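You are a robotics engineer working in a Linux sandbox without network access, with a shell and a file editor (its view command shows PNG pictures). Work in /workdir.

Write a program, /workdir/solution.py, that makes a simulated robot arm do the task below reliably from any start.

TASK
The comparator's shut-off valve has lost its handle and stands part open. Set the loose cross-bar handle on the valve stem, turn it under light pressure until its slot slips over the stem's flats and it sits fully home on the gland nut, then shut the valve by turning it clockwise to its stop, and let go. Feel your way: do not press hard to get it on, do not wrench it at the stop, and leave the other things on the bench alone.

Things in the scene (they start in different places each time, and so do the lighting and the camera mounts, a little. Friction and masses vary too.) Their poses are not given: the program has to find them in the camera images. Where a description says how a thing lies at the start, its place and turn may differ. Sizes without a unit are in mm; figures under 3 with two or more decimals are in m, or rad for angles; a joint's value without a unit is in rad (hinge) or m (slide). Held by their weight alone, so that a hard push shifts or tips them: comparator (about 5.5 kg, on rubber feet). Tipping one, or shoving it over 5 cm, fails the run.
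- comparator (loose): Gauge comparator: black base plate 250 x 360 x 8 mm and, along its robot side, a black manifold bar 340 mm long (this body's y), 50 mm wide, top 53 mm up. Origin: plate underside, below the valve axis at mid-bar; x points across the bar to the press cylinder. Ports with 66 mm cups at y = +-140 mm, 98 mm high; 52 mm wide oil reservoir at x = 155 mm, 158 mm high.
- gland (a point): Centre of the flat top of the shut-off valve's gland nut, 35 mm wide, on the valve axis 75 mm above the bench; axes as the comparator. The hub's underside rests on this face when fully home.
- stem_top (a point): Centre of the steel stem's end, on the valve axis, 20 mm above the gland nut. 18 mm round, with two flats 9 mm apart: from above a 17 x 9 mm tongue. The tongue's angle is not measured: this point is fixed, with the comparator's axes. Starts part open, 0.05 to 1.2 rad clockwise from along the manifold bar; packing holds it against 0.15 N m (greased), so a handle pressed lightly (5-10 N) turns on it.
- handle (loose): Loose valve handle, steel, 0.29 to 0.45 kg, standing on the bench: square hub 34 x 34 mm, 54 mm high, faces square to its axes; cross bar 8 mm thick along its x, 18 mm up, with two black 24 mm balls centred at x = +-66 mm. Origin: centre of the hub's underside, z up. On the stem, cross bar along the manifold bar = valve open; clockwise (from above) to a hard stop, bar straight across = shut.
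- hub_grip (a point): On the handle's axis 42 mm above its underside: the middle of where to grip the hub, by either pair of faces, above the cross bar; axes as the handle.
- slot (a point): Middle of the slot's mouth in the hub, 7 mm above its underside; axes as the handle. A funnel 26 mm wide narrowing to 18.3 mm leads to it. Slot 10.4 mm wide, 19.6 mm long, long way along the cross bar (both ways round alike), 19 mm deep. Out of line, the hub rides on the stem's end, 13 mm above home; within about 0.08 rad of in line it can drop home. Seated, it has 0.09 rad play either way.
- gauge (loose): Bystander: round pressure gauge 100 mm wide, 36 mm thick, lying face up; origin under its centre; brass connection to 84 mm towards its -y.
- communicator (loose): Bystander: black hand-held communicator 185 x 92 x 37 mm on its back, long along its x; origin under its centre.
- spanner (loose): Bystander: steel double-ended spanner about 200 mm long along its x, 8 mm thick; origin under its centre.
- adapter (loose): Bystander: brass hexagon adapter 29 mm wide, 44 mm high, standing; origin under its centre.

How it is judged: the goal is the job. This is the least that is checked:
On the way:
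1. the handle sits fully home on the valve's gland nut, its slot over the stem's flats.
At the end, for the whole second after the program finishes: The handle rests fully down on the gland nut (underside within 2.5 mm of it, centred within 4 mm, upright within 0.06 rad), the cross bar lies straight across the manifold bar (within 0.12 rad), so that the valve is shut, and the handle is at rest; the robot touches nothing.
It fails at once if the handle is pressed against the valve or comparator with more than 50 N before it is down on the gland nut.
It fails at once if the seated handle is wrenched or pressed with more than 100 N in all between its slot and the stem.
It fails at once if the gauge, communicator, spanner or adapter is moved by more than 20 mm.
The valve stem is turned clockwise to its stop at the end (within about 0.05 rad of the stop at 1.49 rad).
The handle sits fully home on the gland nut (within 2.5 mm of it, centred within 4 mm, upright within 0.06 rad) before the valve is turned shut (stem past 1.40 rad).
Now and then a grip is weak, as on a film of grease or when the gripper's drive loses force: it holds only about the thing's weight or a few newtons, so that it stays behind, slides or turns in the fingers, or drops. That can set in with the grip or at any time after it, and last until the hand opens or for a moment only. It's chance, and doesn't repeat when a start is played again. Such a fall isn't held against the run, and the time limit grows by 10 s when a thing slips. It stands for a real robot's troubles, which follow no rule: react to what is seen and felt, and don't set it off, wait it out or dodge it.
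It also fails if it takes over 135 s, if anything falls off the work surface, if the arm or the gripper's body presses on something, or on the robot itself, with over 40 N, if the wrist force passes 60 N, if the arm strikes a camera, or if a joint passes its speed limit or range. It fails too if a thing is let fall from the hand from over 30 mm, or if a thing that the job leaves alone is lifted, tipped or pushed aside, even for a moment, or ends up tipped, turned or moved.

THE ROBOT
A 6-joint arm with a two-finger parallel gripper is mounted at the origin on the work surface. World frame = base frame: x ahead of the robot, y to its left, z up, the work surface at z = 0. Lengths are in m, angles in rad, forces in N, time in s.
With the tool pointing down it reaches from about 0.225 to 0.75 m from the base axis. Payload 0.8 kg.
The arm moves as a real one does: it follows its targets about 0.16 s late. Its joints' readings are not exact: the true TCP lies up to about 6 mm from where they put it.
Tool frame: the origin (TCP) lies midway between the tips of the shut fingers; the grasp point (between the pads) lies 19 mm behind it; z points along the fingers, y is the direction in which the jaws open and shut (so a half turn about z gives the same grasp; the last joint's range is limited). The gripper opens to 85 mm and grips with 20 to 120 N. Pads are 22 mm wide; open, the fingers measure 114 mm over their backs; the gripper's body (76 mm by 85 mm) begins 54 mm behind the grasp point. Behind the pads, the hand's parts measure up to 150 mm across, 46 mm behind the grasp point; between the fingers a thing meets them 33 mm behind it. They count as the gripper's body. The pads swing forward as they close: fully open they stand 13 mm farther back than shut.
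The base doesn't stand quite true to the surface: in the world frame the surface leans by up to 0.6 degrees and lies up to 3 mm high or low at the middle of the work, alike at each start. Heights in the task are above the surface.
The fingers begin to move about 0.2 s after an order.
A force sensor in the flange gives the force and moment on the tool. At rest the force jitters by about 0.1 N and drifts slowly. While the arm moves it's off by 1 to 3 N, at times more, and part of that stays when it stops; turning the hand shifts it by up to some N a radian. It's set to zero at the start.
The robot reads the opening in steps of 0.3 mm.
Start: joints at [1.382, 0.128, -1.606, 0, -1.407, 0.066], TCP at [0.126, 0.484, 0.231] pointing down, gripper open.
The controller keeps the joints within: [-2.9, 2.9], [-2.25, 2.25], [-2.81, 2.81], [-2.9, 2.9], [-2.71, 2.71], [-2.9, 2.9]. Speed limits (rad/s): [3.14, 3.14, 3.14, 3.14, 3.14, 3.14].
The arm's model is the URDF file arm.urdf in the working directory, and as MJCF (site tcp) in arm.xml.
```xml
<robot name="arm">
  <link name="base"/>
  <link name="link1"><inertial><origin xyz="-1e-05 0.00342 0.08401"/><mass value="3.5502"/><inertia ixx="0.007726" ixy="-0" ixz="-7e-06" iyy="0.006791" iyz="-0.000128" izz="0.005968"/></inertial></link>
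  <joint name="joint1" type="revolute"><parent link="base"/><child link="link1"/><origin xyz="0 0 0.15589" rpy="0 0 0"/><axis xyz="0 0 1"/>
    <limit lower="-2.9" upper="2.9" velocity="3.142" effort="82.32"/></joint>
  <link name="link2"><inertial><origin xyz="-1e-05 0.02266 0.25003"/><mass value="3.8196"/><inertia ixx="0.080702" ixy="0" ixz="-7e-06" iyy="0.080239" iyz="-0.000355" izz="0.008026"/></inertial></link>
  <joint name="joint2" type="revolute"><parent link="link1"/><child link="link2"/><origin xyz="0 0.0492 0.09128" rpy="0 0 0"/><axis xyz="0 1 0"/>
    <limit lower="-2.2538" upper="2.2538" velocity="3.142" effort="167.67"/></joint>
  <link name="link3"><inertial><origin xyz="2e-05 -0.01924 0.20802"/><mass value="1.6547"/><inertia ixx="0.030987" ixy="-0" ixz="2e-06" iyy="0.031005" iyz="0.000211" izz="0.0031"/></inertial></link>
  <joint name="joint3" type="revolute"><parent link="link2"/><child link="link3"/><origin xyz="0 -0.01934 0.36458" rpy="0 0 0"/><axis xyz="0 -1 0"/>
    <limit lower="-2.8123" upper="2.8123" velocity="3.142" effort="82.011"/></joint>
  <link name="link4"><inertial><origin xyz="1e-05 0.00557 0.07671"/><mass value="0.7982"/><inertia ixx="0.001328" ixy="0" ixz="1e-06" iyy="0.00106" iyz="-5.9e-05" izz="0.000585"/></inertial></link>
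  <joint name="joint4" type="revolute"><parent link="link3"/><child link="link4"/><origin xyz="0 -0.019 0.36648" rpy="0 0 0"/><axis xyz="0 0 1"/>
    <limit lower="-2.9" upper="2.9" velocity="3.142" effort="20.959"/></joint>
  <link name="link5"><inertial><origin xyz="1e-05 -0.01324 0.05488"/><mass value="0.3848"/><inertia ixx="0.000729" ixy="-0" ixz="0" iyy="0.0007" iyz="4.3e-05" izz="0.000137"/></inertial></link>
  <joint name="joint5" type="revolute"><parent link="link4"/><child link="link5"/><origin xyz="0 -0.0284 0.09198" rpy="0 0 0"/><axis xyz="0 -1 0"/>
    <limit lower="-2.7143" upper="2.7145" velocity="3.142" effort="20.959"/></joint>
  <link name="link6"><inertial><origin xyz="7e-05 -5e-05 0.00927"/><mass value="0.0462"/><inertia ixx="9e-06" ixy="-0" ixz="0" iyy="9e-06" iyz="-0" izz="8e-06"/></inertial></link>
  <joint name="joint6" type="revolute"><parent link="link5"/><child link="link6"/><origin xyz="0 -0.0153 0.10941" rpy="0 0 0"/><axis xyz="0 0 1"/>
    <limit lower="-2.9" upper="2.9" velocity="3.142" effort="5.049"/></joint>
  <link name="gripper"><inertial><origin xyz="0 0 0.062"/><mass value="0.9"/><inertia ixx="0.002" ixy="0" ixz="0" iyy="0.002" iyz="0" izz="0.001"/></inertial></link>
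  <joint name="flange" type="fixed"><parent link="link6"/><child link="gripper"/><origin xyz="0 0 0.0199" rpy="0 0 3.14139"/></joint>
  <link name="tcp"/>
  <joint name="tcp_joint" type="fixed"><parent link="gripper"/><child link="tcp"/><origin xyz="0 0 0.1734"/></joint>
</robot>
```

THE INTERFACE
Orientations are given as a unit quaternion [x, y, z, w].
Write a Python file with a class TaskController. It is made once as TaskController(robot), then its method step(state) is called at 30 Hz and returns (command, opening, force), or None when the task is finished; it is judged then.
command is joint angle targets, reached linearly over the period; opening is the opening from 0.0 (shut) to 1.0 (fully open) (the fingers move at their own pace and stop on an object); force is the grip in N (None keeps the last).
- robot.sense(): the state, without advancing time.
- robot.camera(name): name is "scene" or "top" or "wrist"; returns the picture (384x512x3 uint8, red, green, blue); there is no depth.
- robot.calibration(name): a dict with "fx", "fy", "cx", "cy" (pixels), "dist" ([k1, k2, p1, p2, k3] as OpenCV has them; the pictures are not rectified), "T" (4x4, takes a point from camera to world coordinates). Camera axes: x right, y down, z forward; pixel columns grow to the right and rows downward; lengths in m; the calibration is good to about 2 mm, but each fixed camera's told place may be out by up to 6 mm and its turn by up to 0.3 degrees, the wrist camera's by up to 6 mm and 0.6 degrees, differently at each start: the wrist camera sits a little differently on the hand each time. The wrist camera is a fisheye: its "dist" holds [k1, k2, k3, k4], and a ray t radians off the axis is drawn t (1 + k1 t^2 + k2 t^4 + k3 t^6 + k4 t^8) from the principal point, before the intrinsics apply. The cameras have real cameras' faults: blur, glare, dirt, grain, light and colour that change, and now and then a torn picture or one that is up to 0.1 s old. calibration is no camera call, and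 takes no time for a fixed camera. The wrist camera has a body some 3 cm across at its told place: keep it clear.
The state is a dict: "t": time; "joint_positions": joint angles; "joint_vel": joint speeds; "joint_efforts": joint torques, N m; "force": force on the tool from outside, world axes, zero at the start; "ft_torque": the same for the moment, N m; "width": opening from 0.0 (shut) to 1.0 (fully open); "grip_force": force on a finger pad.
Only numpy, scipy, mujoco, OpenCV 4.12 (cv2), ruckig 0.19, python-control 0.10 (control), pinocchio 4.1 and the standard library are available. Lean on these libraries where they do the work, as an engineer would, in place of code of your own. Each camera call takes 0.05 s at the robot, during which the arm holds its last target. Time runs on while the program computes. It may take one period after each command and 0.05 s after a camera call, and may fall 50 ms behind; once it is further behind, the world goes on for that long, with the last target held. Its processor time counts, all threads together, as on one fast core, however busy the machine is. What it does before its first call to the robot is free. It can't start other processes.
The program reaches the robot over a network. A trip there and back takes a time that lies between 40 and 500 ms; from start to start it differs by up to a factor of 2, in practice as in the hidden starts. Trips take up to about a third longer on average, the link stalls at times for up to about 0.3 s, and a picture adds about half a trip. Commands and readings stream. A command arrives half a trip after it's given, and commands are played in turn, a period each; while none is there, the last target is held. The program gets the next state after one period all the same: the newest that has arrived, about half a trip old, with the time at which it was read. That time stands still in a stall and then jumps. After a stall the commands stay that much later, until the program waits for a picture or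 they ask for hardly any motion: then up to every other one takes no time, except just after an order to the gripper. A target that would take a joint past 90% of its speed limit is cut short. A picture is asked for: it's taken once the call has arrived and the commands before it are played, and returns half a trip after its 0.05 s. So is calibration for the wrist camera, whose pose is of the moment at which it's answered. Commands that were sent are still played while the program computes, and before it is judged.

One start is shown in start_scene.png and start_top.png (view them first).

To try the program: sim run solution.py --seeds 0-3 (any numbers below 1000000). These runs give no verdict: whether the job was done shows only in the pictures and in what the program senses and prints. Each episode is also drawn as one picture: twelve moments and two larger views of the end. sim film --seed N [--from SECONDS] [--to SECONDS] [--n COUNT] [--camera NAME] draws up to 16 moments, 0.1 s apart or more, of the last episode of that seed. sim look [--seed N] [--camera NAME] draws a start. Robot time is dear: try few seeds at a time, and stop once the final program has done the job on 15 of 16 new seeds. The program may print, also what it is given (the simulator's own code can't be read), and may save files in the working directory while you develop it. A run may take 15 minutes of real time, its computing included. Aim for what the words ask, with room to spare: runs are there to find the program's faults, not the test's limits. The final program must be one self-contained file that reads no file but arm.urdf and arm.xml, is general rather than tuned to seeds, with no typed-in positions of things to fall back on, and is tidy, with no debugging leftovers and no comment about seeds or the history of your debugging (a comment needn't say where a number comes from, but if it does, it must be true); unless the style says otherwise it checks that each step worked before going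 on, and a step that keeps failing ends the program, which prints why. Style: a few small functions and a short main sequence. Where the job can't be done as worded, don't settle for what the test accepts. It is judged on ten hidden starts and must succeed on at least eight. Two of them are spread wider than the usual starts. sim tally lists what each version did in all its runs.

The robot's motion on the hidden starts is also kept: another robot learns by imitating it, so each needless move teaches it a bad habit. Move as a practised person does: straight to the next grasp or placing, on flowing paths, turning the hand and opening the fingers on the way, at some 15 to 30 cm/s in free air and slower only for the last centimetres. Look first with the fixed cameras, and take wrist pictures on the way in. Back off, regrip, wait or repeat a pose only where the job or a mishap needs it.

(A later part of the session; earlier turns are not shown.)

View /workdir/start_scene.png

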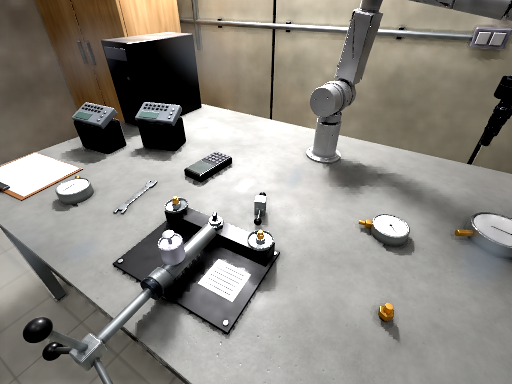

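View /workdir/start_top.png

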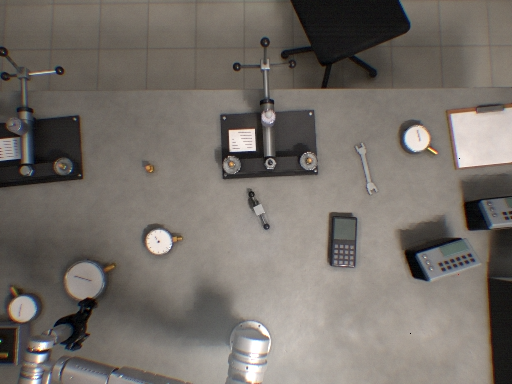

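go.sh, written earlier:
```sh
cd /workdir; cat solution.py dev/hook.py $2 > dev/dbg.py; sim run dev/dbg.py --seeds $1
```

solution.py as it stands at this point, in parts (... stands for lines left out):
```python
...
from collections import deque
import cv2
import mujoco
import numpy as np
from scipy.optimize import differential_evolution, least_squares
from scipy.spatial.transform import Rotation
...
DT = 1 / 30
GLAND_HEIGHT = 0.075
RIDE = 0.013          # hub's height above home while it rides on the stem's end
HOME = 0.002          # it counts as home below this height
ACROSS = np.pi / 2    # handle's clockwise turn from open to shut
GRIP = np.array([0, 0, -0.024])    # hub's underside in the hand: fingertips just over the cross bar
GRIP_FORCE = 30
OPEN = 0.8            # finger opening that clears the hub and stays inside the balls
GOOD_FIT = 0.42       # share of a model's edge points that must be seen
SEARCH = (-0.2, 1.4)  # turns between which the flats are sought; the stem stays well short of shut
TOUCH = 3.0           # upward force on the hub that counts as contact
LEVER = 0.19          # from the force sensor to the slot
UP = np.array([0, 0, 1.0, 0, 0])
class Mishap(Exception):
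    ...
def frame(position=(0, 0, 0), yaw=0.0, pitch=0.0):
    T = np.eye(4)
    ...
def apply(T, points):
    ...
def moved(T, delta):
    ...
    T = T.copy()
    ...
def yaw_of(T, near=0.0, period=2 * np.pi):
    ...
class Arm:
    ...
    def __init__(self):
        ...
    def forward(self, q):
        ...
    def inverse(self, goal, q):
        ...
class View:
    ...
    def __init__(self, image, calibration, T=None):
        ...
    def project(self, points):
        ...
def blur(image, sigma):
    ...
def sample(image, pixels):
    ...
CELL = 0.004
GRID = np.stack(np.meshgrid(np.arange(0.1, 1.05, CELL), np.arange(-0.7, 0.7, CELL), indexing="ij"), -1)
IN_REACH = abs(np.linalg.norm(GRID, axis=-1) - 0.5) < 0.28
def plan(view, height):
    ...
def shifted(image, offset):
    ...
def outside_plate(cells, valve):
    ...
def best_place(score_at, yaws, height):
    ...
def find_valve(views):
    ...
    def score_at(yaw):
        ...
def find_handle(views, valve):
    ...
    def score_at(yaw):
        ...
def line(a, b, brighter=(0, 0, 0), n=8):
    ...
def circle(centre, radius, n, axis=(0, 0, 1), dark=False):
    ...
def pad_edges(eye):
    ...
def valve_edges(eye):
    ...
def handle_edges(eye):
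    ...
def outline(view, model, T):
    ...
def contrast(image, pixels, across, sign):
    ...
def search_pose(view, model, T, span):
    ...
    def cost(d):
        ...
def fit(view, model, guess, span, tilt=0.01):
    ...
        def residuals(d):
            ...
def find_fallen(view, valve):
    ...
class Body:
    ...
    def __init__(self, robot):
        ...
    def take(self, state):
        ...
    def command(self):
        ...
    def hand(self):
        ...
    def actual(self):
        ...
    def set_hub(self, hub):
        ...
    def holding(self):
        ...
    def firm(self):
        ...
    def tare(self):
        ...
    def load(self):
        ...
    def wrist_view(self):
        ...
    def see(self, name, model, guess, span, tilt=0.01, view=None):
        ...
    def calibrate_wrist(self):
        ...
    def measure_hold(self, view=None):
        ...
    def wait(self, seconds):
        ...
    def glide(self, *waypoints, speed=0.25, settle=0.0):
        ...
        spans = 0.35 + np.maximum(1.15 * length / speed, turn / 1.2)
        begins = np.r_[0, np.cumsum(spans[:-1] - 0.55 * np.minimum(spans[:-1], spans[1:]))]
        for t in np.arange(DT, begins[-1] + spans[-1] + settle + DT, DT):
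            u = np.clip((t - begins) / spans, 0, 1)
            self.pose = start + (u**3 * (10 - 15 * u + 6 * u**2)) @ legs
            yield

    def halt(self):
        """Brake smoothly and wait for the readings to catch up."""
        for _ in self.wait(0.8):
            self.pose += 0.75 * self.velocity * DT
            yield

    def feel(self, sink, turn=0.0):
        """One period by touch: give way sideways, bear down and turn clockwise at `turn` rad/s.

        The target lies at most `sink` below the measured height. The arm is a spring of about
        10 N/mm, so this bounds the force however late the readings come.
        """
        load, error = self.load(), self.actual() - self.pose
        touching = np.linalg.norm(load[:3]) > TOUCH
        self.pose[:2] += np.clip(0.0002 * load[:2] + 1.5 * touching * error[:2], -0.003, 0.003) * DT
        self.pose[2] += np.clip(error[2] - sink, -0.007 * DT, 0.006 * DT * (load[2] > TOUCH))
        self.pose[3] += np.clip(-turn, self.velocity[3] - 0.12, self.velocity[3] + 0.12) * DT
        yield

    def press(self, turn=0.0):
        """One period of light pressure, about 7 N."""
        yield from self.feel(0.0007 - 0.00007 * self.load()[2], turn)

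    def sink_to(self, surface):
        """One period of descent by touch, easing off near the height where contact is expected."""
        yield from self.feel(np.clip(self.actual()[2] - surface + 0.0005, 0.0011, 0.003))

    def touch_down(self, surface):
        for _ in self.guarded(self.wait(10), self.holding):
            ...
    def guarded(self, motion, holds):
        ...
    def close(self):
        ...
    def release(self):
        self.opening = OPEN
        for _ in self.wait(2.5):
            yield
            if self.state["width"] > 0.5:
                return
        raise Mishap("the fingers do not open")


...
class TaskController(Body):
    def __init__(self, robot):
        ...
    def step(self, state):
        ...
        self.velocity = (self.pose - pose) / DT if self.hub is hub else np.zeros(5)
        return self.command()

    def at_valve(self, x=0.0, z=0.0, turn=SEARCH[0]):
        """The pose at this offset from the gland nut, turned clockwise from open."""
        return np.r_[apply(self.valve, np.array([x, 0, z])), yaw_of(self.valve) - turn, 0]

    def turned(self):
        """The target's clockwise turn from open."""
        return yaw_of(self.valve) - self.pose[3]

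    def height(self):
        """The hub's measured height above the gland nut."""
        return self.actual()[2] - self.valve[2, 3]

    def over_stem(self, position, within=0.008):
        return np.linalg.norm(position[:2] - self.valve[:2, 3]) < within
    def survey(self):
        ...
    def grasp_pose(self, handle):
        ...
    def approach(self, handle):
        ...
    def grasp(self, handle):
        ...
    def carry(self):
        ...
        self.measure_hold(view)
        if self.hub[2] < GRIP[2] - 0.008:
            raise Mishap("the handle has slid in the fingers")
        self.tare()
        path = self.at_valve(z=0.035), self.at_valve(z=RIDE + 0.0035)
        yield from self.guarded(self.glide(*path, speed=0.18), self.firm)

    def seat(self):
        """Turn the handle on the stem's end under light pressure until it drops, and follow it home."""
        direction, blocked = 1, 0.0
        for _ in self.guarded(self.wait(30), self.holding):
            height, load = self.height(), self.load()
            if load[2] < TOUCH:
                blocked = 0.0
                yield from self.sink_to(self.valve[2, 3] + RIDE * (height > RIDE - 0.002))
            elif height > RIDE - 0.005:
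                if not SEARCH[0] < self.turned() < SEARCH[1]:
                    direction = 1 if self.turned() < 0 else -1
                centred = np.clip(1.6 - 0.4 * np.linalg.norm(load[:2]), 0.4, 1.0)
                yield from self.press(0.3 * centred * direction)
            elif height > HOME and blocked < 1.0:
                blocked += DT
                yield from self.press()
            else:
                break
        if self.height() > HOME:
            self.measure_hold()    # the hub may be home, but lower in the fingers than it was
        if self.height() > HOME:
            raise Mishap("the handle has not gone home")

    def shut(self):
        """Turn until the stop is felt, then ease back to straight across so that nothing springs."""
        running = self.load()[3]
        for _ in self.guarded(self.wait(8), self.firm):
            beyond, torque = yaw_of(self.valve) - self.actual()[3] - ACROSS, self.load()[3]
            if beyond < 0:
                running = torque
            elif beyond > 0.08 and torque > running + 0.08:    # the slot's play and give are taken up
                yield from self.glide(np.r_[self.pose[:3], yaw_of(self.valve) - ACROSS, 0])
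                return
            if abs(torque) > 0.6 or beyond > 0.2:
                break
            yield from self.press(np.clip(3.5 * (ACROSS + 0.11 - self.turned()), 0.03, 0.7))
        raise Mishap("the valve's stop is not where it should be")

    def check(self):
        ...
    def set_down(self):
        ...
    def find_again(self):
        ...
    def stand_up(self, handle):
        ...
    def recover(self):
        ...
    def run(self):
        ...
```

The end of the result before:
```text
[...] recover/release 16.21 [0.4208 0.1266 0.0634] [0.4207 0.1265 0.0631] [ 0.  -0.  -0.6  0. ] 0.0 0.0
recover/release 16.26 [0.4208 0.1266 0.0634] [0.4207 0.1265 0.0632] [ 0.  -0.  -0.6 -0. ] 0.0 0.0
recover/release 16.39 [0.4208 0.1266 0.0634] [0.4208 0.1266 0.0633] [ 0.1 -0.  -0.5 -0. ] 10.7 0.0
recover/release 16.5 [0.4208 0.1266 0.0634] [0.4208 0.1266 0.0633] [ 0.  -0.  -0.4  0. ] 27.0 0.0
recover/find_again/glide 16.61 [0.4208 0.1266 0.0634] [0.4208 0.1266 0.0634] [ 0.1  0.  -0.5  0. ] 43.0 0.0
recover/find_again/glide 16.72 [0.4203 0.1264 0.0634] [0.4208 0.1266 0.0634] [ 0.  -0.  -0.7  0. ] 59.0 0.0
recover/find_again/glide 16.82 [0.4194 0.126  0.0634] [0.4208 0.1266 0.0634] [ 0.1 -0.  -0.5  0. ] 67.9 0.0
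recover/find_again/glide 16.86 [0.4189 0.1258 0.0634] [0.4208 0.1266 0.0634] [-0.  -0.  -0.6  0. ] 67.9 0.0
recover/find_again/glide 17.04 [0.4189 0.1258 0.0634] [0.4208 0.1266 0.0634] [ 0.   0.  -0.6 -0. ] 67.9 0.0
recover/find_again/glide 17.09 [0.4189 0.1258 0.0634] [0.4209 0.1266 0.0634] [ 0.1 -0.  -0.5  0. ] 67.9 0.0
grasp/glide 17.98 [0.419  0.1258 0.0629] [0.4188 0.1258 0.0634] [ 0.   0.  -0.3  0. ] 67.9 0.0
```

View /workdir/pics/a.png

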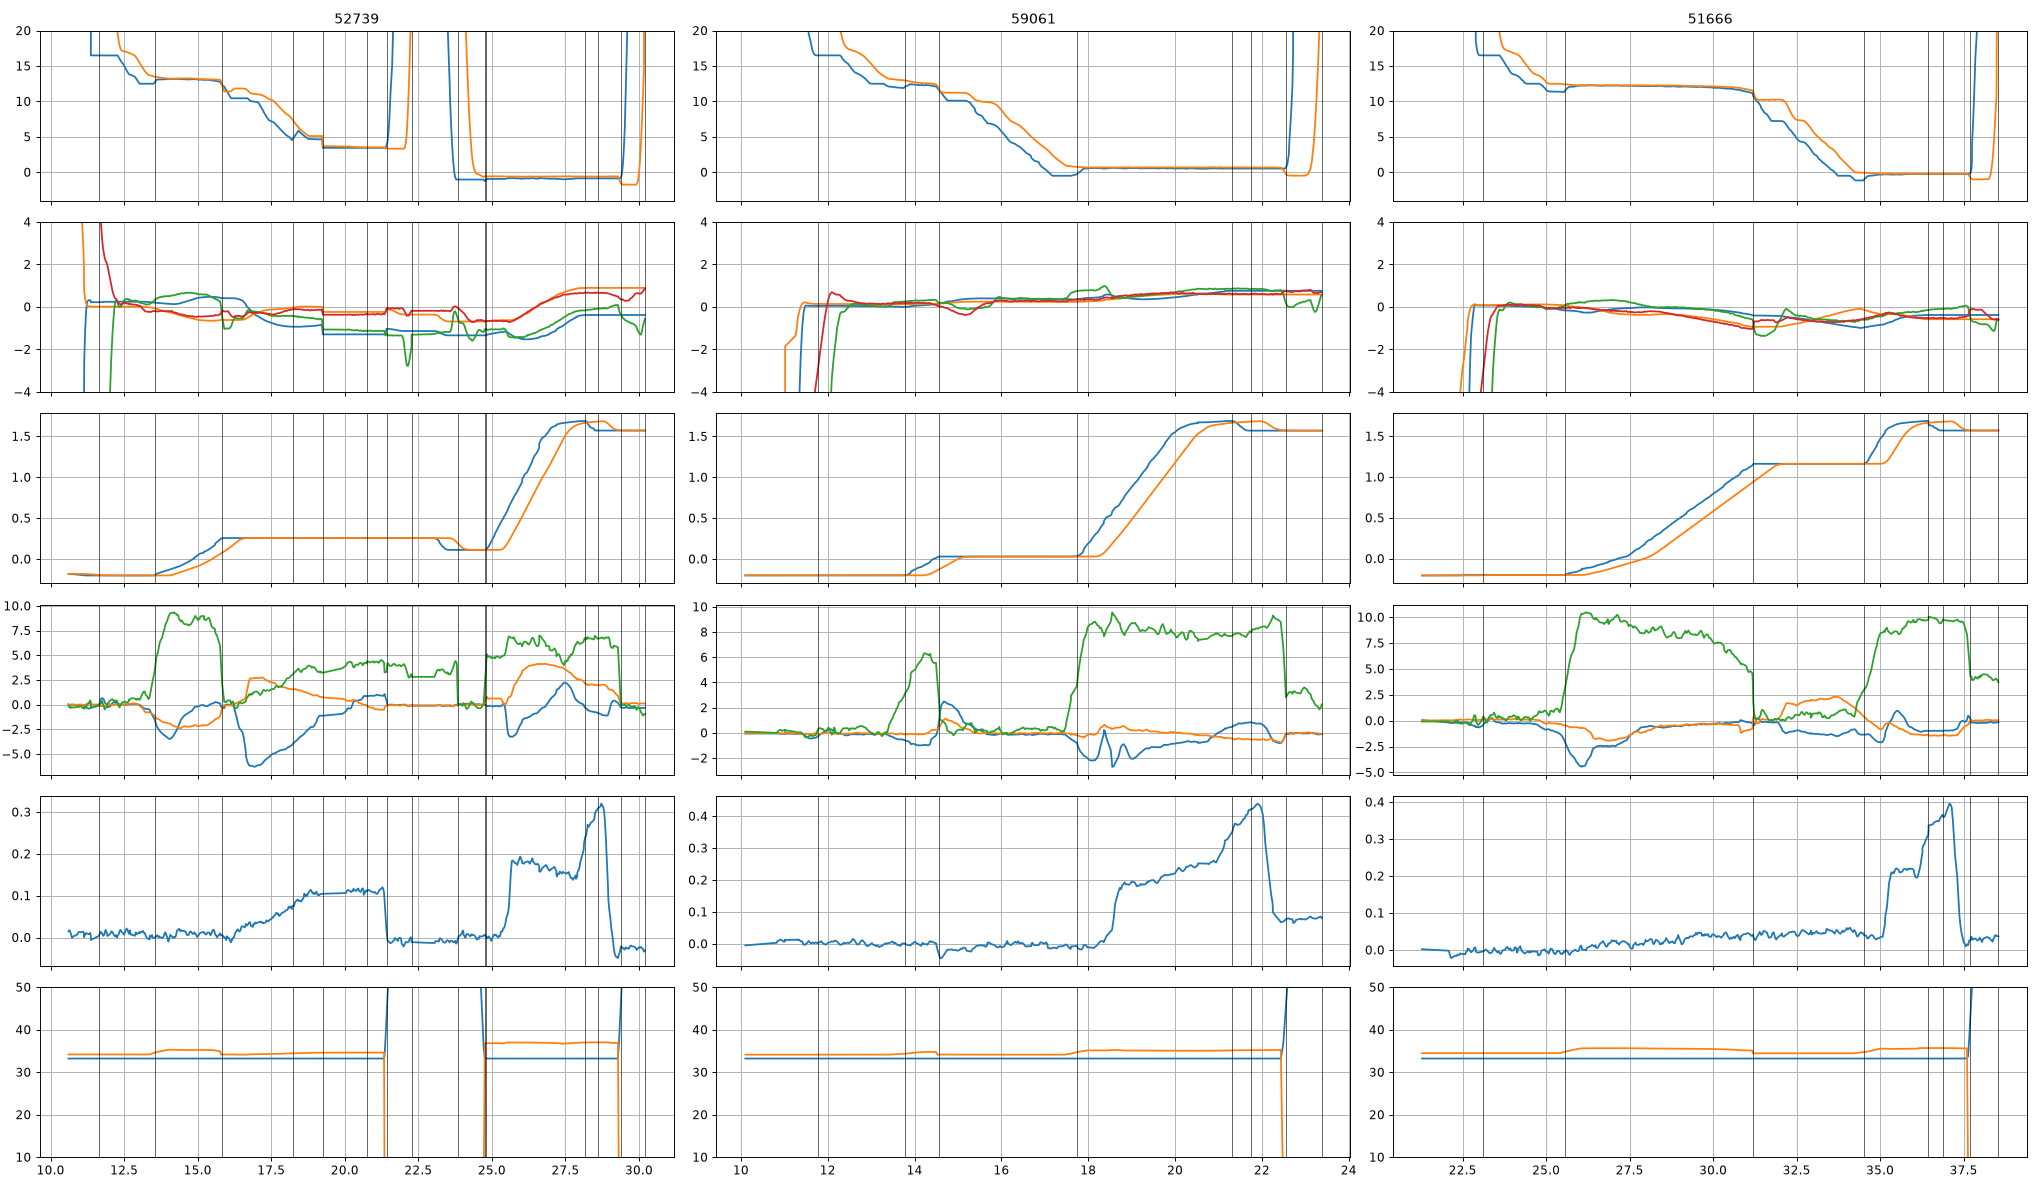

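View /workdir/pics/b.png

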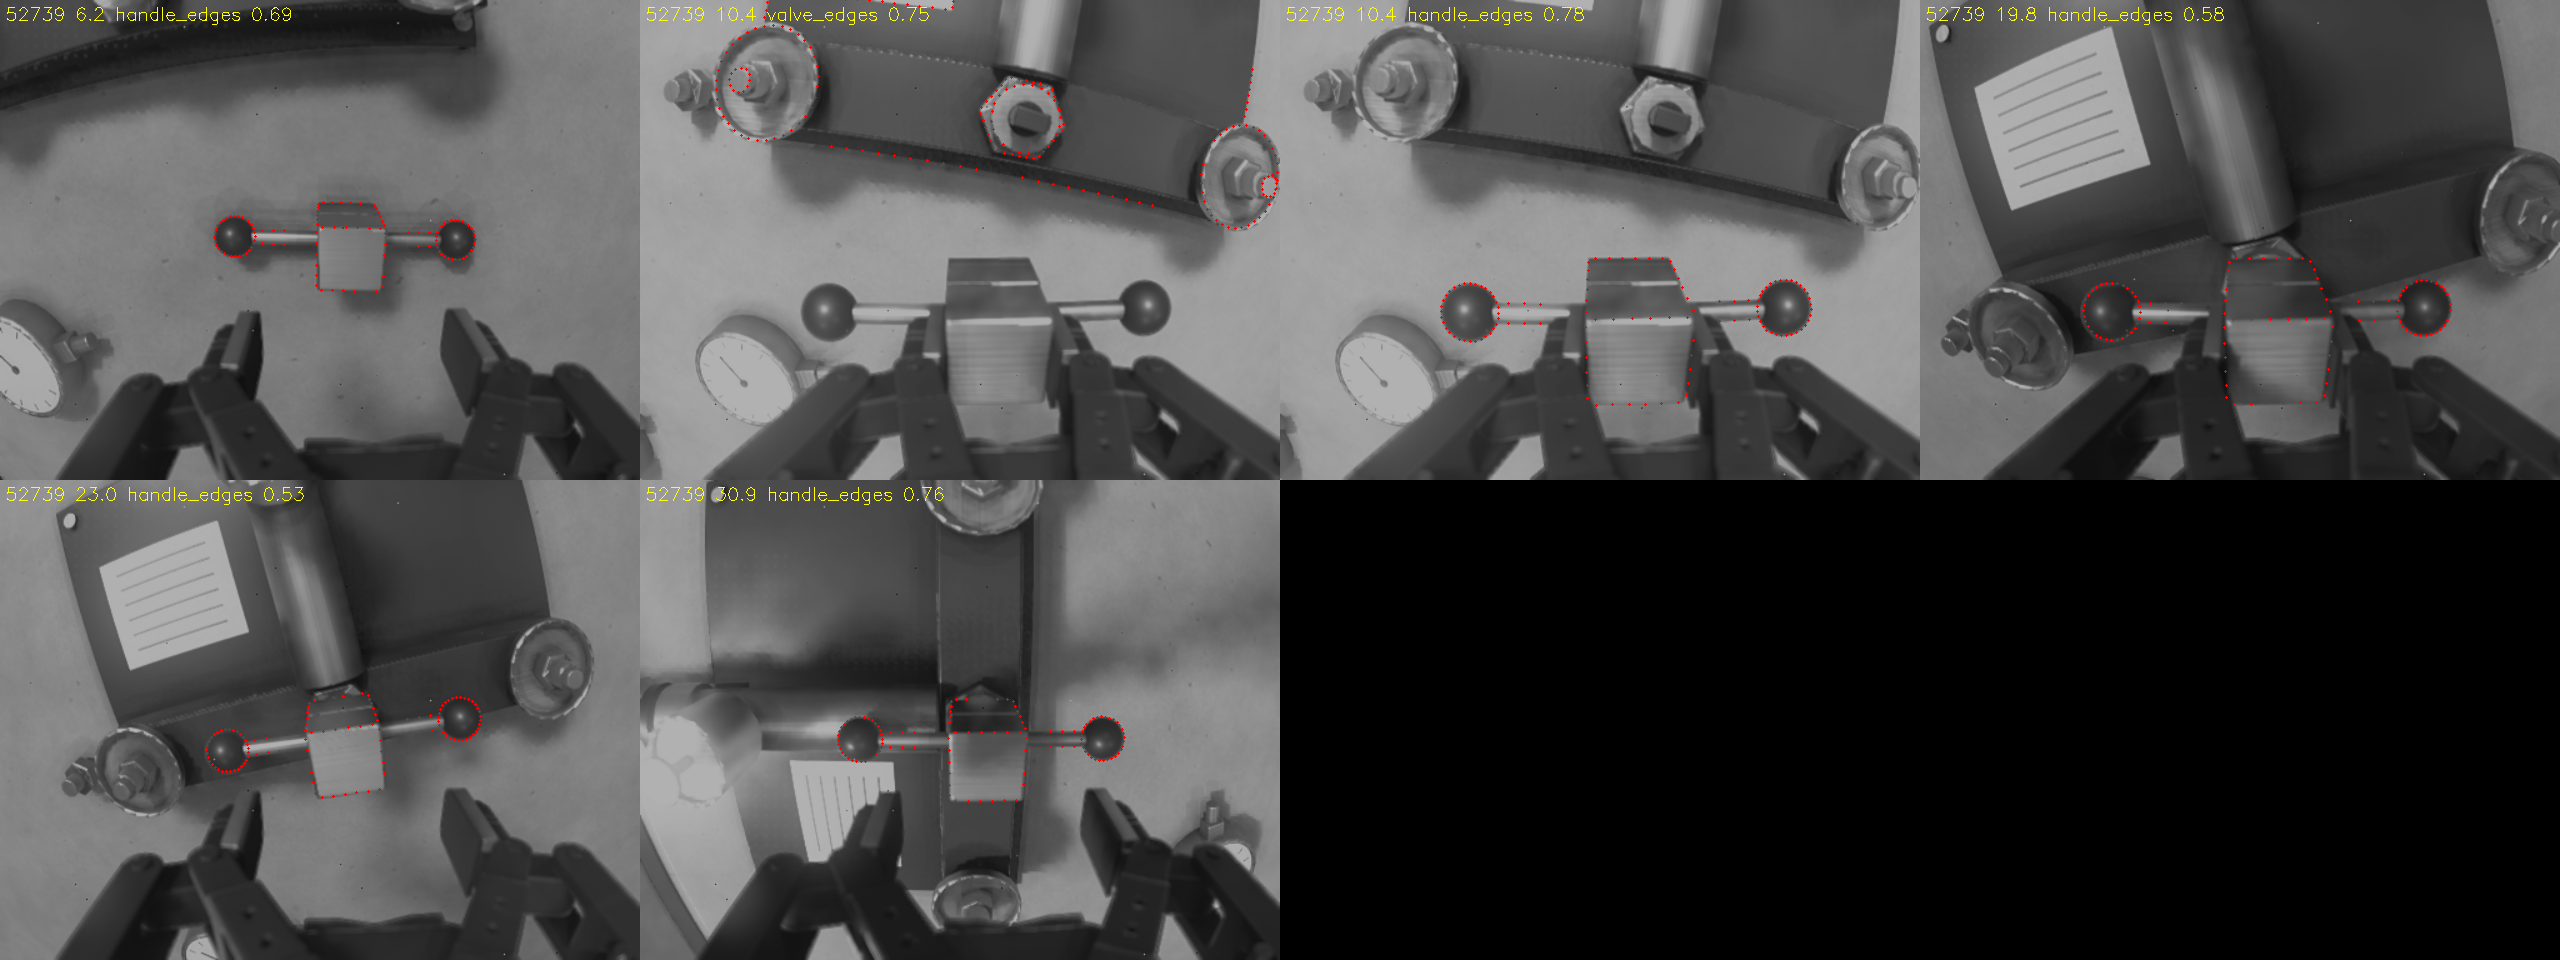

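```bash
cd /workdir; python3 - <<'E'
s=open('solution.py').read()
def between(a,b,new):
    global s
    i=s.index(a); j=s.index(b,i); s=s[:i]+new+s[j:]
between('    def seat(self):','        if self.height() > HOME:','''    def seat(self):
        """Turn the handle on the stem's end under light pressure until it drops, and follow it home."""
        direction, in_line, blocked = 1, self.turned(), 0.0
        for _ in self.guarded(self.wait(30), self.holding):
            height, load = self.height(), self.load()
            if height > RIDE - 0.005 and load[2] > TOUCH:
                if not SEARCH[0] < self.turned() < SEARCH[1]:
                    direction = 1 if self.turned() < 0 else -1
                centred = np.clip(1.6 - 0.4 * np.linalg.norm(load[:2]), 0.4, 1.0)
                yield from self.press(0.3 * centred * direction)
                # A drop is felt late, and begins about 0.1 rad before slot and flats are in line.
                in_line = np.clip(self.turned(self.actual()) + 0.1 * direction, *SEARCH)
                continue
            blocked = blocked + DT if load[2] > 2 * TOUCH else 0.0
            if blocked > 0.8 or (height < HOME and load[2] > TOUCH):
                break
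            surface = self.valve[2, 3] + RIDE * (height > RIDE - 0.002)
            yield from self.sink_to(surface, np.clip(3 * (in_line - self.turned()), -0.3, 0.3))
''')
s=s.replace('''    def sink_to(self, surface):''','''    def sink_to(self, surface, turn=0.0):''').replace('''        yield from self.feel(np.clip(self.actual()[2] - surface + 0.0005, 0.0011, 0.003))''','''        most = 0.0011 if self.load()[2] > 2 * TOUCH else 0.003
        yield from self.feel(np.clip(self.actual()[2] - surface + 0.0005, 0.0011, most), turn)''')
between('    def turned(self):','    def height','''    def turned(self, pose=None):
        """The clockwise turn from open of this pose, or of the target."""
        return yaw_of(self.valve) - (self.pose if pose is None else pose)[3]

''')
s=s.replace("yaw_of(self.valve) - self.actual()[3] - ACROSS","self.turned(self.actual()) - ACROSS")
between('    def halt(self):','    def feel','''    def halt(self):
        """Brake smoothly; while the handle is still in the fingers, wait for the arm to stop."""
        for _ in self.wait(0.3):
            self.pose += 0.7 * self.velocity * DT
            yield
        for _ in self.wait(1.0):
            if not self.holding() or np.linalg.norm((self.actual() - self.pose)[:3]) < 0.002:
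                return
            yield

''')
s=s.replace('''            yield
            if self.state["width"] > 0.5:
                return
''','''            if not 0.3 < self.state["width"] < 0.55:
                return
            yield
''')
s=s.replace('range(6):\n            try','range(8):\n            try')
open('solution.py','w').write(s)
E
cat > dev/inj.py <<'E'
_T2=TaskController
class TaskController(_T2):
    n=0; done=False
    def step(s,st):
        r=_T2.step(s,st)
        if r is None: return r
        if 'carry' in _LOG['steps'][-1][0] or 0<s.n: s.n+=1
        if not hasattr(s,'at'): s.at=[30,42,55,36][int(_LOG['views'][0][0].astype(int).sum())%4]; print('drop at',s.at)
        if s.at<s.n<s.at+8: return r[0],.5,r[2]
        return r
E
bash dev/go.sh 11-13 dev/inj.py
```

```text
seed 11: ran (51.97 s, 1.15 s of it while the program computed)
  peaks (forces smoothed over 0.04 s; joint_speed as a share of its limit): {'wrist_N': 6.22, 'joint_speed': 0.6}
  printed:
    1.0 pad_edges q 1.00 [127.  479.5 230.1] [1.314e+00 1.000e-03 0.000e+00] d [ 1.  -4.4 -0.9]
    drop at 42
    6.6 handle_edges q 0.71 [420.5  51.7   1.3] [ 1.221 -0.006 -0.027] d [ 4.5 -8.3  1.3]
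    11.4 valve_edges q 0.76 [677.6 -77.9  78.6] [-0.234  0.009 -0.008] d [ 5.6 -9.9  3.6]
    11.4 handle_edges q 0.12 [603.5 -53.4  92.8] [-0.024 -0.029 -0.041] d [ -0.6  -2.8 -15.3]
    12.3 handle_edges q 0.15 [604.6 -53.   98.2] [-0.074 -0.021 -0.028] d [ 0.5 -2.4 -9.8]
    13.1 handle_edges q 0.19 [604.4 -52.9  98. ] [-0.078 -0.022 -0.025] d [  0.3  -2.3 -10.1]
    At 13.1 s: cannot make out the held handle.
    15.0 handle_edges q 0.27 [557.7 -53.8  15.7] [-0.131 -0.023  0.006] d [-19.2 -18.6  12.1]
    16.9 handle_edges q 0.58 [538.4 -64.1  -1.3] [ 2.95  -0.052  0.045] d [-5.6 -0.1 -1.3]
    16.9 handle_edges q 0.62 [557.2 -67.4  17.8] [-1.474  1.556  1.863] d [-4.4  0.2 -0.2]
    16.9 handle_edges q 0.56 [522.1 -60.5  19.4] [-0.048 -1.493  2.993] d [-4.3 -0.1  1.4]
    30.1 handle_edges q 0.67 [544.7 -62.6   1.8] [ 1.337e+00  1.000e-03 -2.000e-02] d [ -0.8 -15.7  -3.1]
    35.2 valve_edges q 0.80 [677.3 -77.2  78.6] [-0.232  0.008 -0.009] d [-0.2  0.7 -0.1]
    35.2 handle_edges q 0.86 [612.7 -61.5 125.2] [-0.03  -0.003 -0.011] d [ 2.8 -0.1 12.9]
    50.3 handle_edges q 0.72 [677.3 -76.1  79.3] [-1.806  0.    -0.007] d [-0.   1.1  0.7]
    The handle is home and the valve is shut.
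    /workdir/data/r_9145.pkl hub [  2.8  -0.  -23.1]
seed 12: ran (90.2 s, 3.55 s of it while the program computed)
  peaks (forces smoothed over 0.04 s; joint_speed as a share of its limit): {'wrist_N': 16.83, 'joint_speed': 0.57}
  printed:
    0.6 pad_edges q 1.00 [126.7 486.6 235. ] [ 1.312  0.    -0.   ] d [0.7 2.7 3.9]
    drop at 42
    5.6 handle_edges q 0.60 [475.   -6.7   1.8] [2.183e+00 1.000e-03 2.000e-03] d [ -1.  -10.7   1.8]
    9.7 valve_edges q 0.69 [624.6  24.8  78.4] [-0.156  0.013  0.001] d [ 0.6 -7.2  3.4]
    9.7 handle_edges q 0.12 [562.   41.   92.2] [ 0.012  0.031 -0.003] d [  7.1  -1.3 -16.2]
    10.3 handle_edges q 0.08 [542.2  37.9  96.2] [ 0.058  0.029 -0.015] d [-12.8  -4.3 -12.2]
    10.8 handle_edges q 0.07 [545.6  37.9  97.9] [ 0.039 -0.019 -0.021] d [ -9.3  -4.4 -10.5]
    At 10.8 s: cannot make out the held handle.
    12.2 handle_edges q 0.37 [573.7  52.8  -5.7] [ 0.082  0.013 -0.006] d [21.6 12.8 -9. ]
    13.9 handle_edges q 0.66 [536.5  59.6   1. ] [ 2.616  0.016 -0.009] d [ 0.5 -0.4  1. ]
    13.9 handle_edges q 0.67 [551.7  50.5  18.3] [ 2.395  1.514 -0.222] d [-0.  -0.8  0.3]
    13.9 handle_edges q 0.52 [520.7  68.4  17.3] [ 2.761 -1.438 -0.147] d [ 0.5 -0.3 -0.7]
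    27.2 handle_edges q 0.65 [492.6  45.1   1.4] [ 1.415 -0.027  0.007] d [ 2.2 -0.9 -3.7]
    31.7 valve_edges q 0.66 [624.9  24.2  79. ] [-0.162  0.013  0.002] d [ 0.4 -0.6  0.7]
    31.7 handle_edges q 0.64 [557.3  35.9 124.5] [ 0.05   0.002 -0.006] d [ 1.4  0.3 12.2]
    63.6 handle_edges q 0.20 [622.7  28.7  79.2] [-1.176 -0.022 -0.016] d [-4.1  1.3 -6.8]
    64.1 handle_edges q 0.22 [623.4  28.4  79.7] [-1.178 -0.026 -0.006] d [-3.4  0.9 -6.3]
    64.6 handle_edges q 0.22 [623.5  29.3  80.5] [-1.201 -0.006  0.011] d [-3.3  1.8 -5.5]
    At 64.6 s: cannot make out the held handle.
    69.0 handle_edges q 0.19 [624.    5.5  75.9] [-0.152  0.    -0.005] d [ -1.5 -20.1  -9.6]
    70.6 handle_edges q 0.20 [ 569.3 -111.2    1.8] [ 3.045 -0.055  0.034] d [  1.3 -11.2   1.8]
    70.6 handle_edges q 0.22 [ 585.7 -114.    15.4] [ 1.145  1.548 -1.85 ] d [ -0.1 -11.5  -2.6]
    70.6 handle_edges q 0.19 [ 551.4 -112.8   12.8] [ 0.416 -1.504  2.644] d [  1.2 -15.4  -5.2]
    At 70.6 s: cannot find the fallen handle.
    72.6 handle_edges q 0.19 [622.7   3.4  75.3] [-0.157  0.008  0.005] d [ -2.7 -22.2 -10.2]
    74.2 handle_edges q 0.16 [ 579.5 -138.1  -28.7] [ 0.885 -0.091 -0.069] d [ 11.5 -10.1 -28.7]
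    74.2 handle_edges q 0.22 [ 538.9 -169.8  -22.7] [-2.672  1.45   2.765] d [-16.3 -29.1 -40.7]
    74.2 handle_edges q 0.19 [ 568.4 -129.7  -11.4] [ 0.885 -1.495 -0.125] d [-12.4 -14.4 -29.4]
    At 74.2 s: cannot find the fallen handle.
    76.2 handle_edges q 0.18 [623.1   3.7  75.6] [-0.156 -0.003  0.006] d [ -2.3 -21.9 -10. ]
    77.8 handle_edges q 0.16 [ 548.8 -144.4  -10.3] [0.739 0.022 0.065] d [ 12.8 -12.4 -10.3]
    77.8 handle_edges q 0.18 [ 535.1 -155.8   14.5] [-2.197  1.444 -3.03 ] d [ 12.6 -12.   -3.5]
    77.8 handle_edges q 0.15 [ 5.600e+02 -1.385e+02  2.000e-01] [-0.376 -1.489  1.165] d [ 10.5 -18.4 -17.8]
    At 77.8 s: cannot find the fallen handle.
    79.7 handle_edges q 0.19 [646.6  15.7  77.7] [ 0.172 -0.022 -0.027] d [ 21.2 -10.   -7.9]
    81.3 handle_edges q 0.08 [ 612.7 -228.4  -32. ] [ 0.968 -0.018 -0.07 ] d [-15.3  -4.4 -32. ]
    81.3 handle_edges q 0.06 [ 604.2 -227.7   12. ] [ 0.52   1.485 -0.526] d [-11.8   9.7  -6. ]
    81.3 handle_edges q 0.17 [ 640.5 -194.6    8.7] [-0.964 -1.419  1.607] d [ 0.5 16.  -9.3]
    At 81.3 s: cannot find the fallen handle.
    83.2 handle_edges q 0.19 [623.6   4.1  77.1] [-0.157 -0.003  0.01 ] d [ -1.8 -21.5  -8.5]
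    84.8 handle_edges q 0.12 [ 565.8 -114.7   22.5] [0.584 0.027 0.021] d [-2.2 13.3 22.5]
    84.8 handle_edges q 0.15 [ 555.  -144.8   -0.6] [-0.822  1.502 -1.362] d [  1.2  -5.8 -18.6]
    84.8 handle_edges q 0.15 [ 577.2 -113.1   24.9] [-0.493 -1.419  1.156] d [-5.   3.8  6.9]
    At 84.8 s: cannot find the fallen handle.
    86.8 handle_edges q 0.19 [622.9   3.9  76.4] [-0.158  0.008  0.008] d [ -2.5 -21.7  -9.1]
    88.4 handle_edges q 0.23 [ 582.2 -119.1    4.9] [0.185 0.059 0.06 ] d [-5.8 -3.1  4.9]
    88.4 handle_edges q 0.29 [ 570.8 -123.6   14.1] [-2.843  1.505 -2.995] d [ 0.3 -3.4 -3.9]
    88.4 handle_edges q 0.23 [ 599.  -119.7    4.9] [ 0.407 -1.345 -0.168] d [ -6.5  -8.  -13.1]
    At 88.4 s: cannot find the fallen handle.
    Giving up: too many mishaps.
    /workdir/data/r_92853.pkl hub [  0.   0. -24.]
seed 13: ran (49.58 s, 1.02 s of it while the program computed)
  peaks (forces smoothed over 0.04 s; joint_speed as a share of its limit): {'wrist_N': 9.37, 'joint_speed': 0.87}
  printed:
    1.0 pad_edges q 1.00 [129.6 483.6 234.2] [ 1.31  0.   -0.  ] d [ 3.6 -0.2  3.1]
    drop at 30
    6.4 handle_edges q 0.75 [437.7 164.4   2.4] [ 0.855 -0.009 -0.02 ] d [-2.3 -7.6  2.4]
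    At 10.1 s: the handle is slipping.
    12.3 handle_edges q 0.06 [555.7   5.2  13.1] [ 0.396 -0.     0.002] d [-16.4 -11.6  13.1]
    14.3 handle_edges q 0.64 [471.4   6.9  -7.1] [ 1.169 -0.035  0.09 ] d [-8.6 10.9 -7.1]
    14.3 handle_edges q 0.55 [467.  -10.1  17.6] [-2.062  1.537  3.031] d [-8.6 11.4 -0.4]
    14.3 handle_edges q 0.66 [480.3  23.6  16.7] [ 1.108 -1.553  0.082] d [-4.1 10.2 -1.3]
    26.9 handle_edges q 0.69 [561.7 -30.5   2.9] [-1.654 -0.006  0.017] d [0.1 8.  2.9]
    31.7 valve_edges q 0.75 [692.4 -56.6  79.5] [-0.116  0.005 -0.005] d [-3.6 -4.6  4.5]
    31.7 handle_edges q 0.86 [627.4 -44.8 120.4] [ 0.102 -0.013 -0.006] d [ 1.1  0.2 12.4]
    48.0 handle_edges q 0.72 [691.7 -56.6  80. ] [-1.689 -0.011  0.002] d [-0.7  0.1  0.5]
    The handle is home and the valve is shut.
    /workdir/data/r_11376.pkl hub [  1.2   0.1 -23.6]
seed 11 drawn, picture: /workdir/pics/film_32_11.png
seed 12 drawn, picture: /workdir/pics/film_32_12.png
seed 13 drawn, picture: /workdir/pics/film_32_13.png
3 run
```

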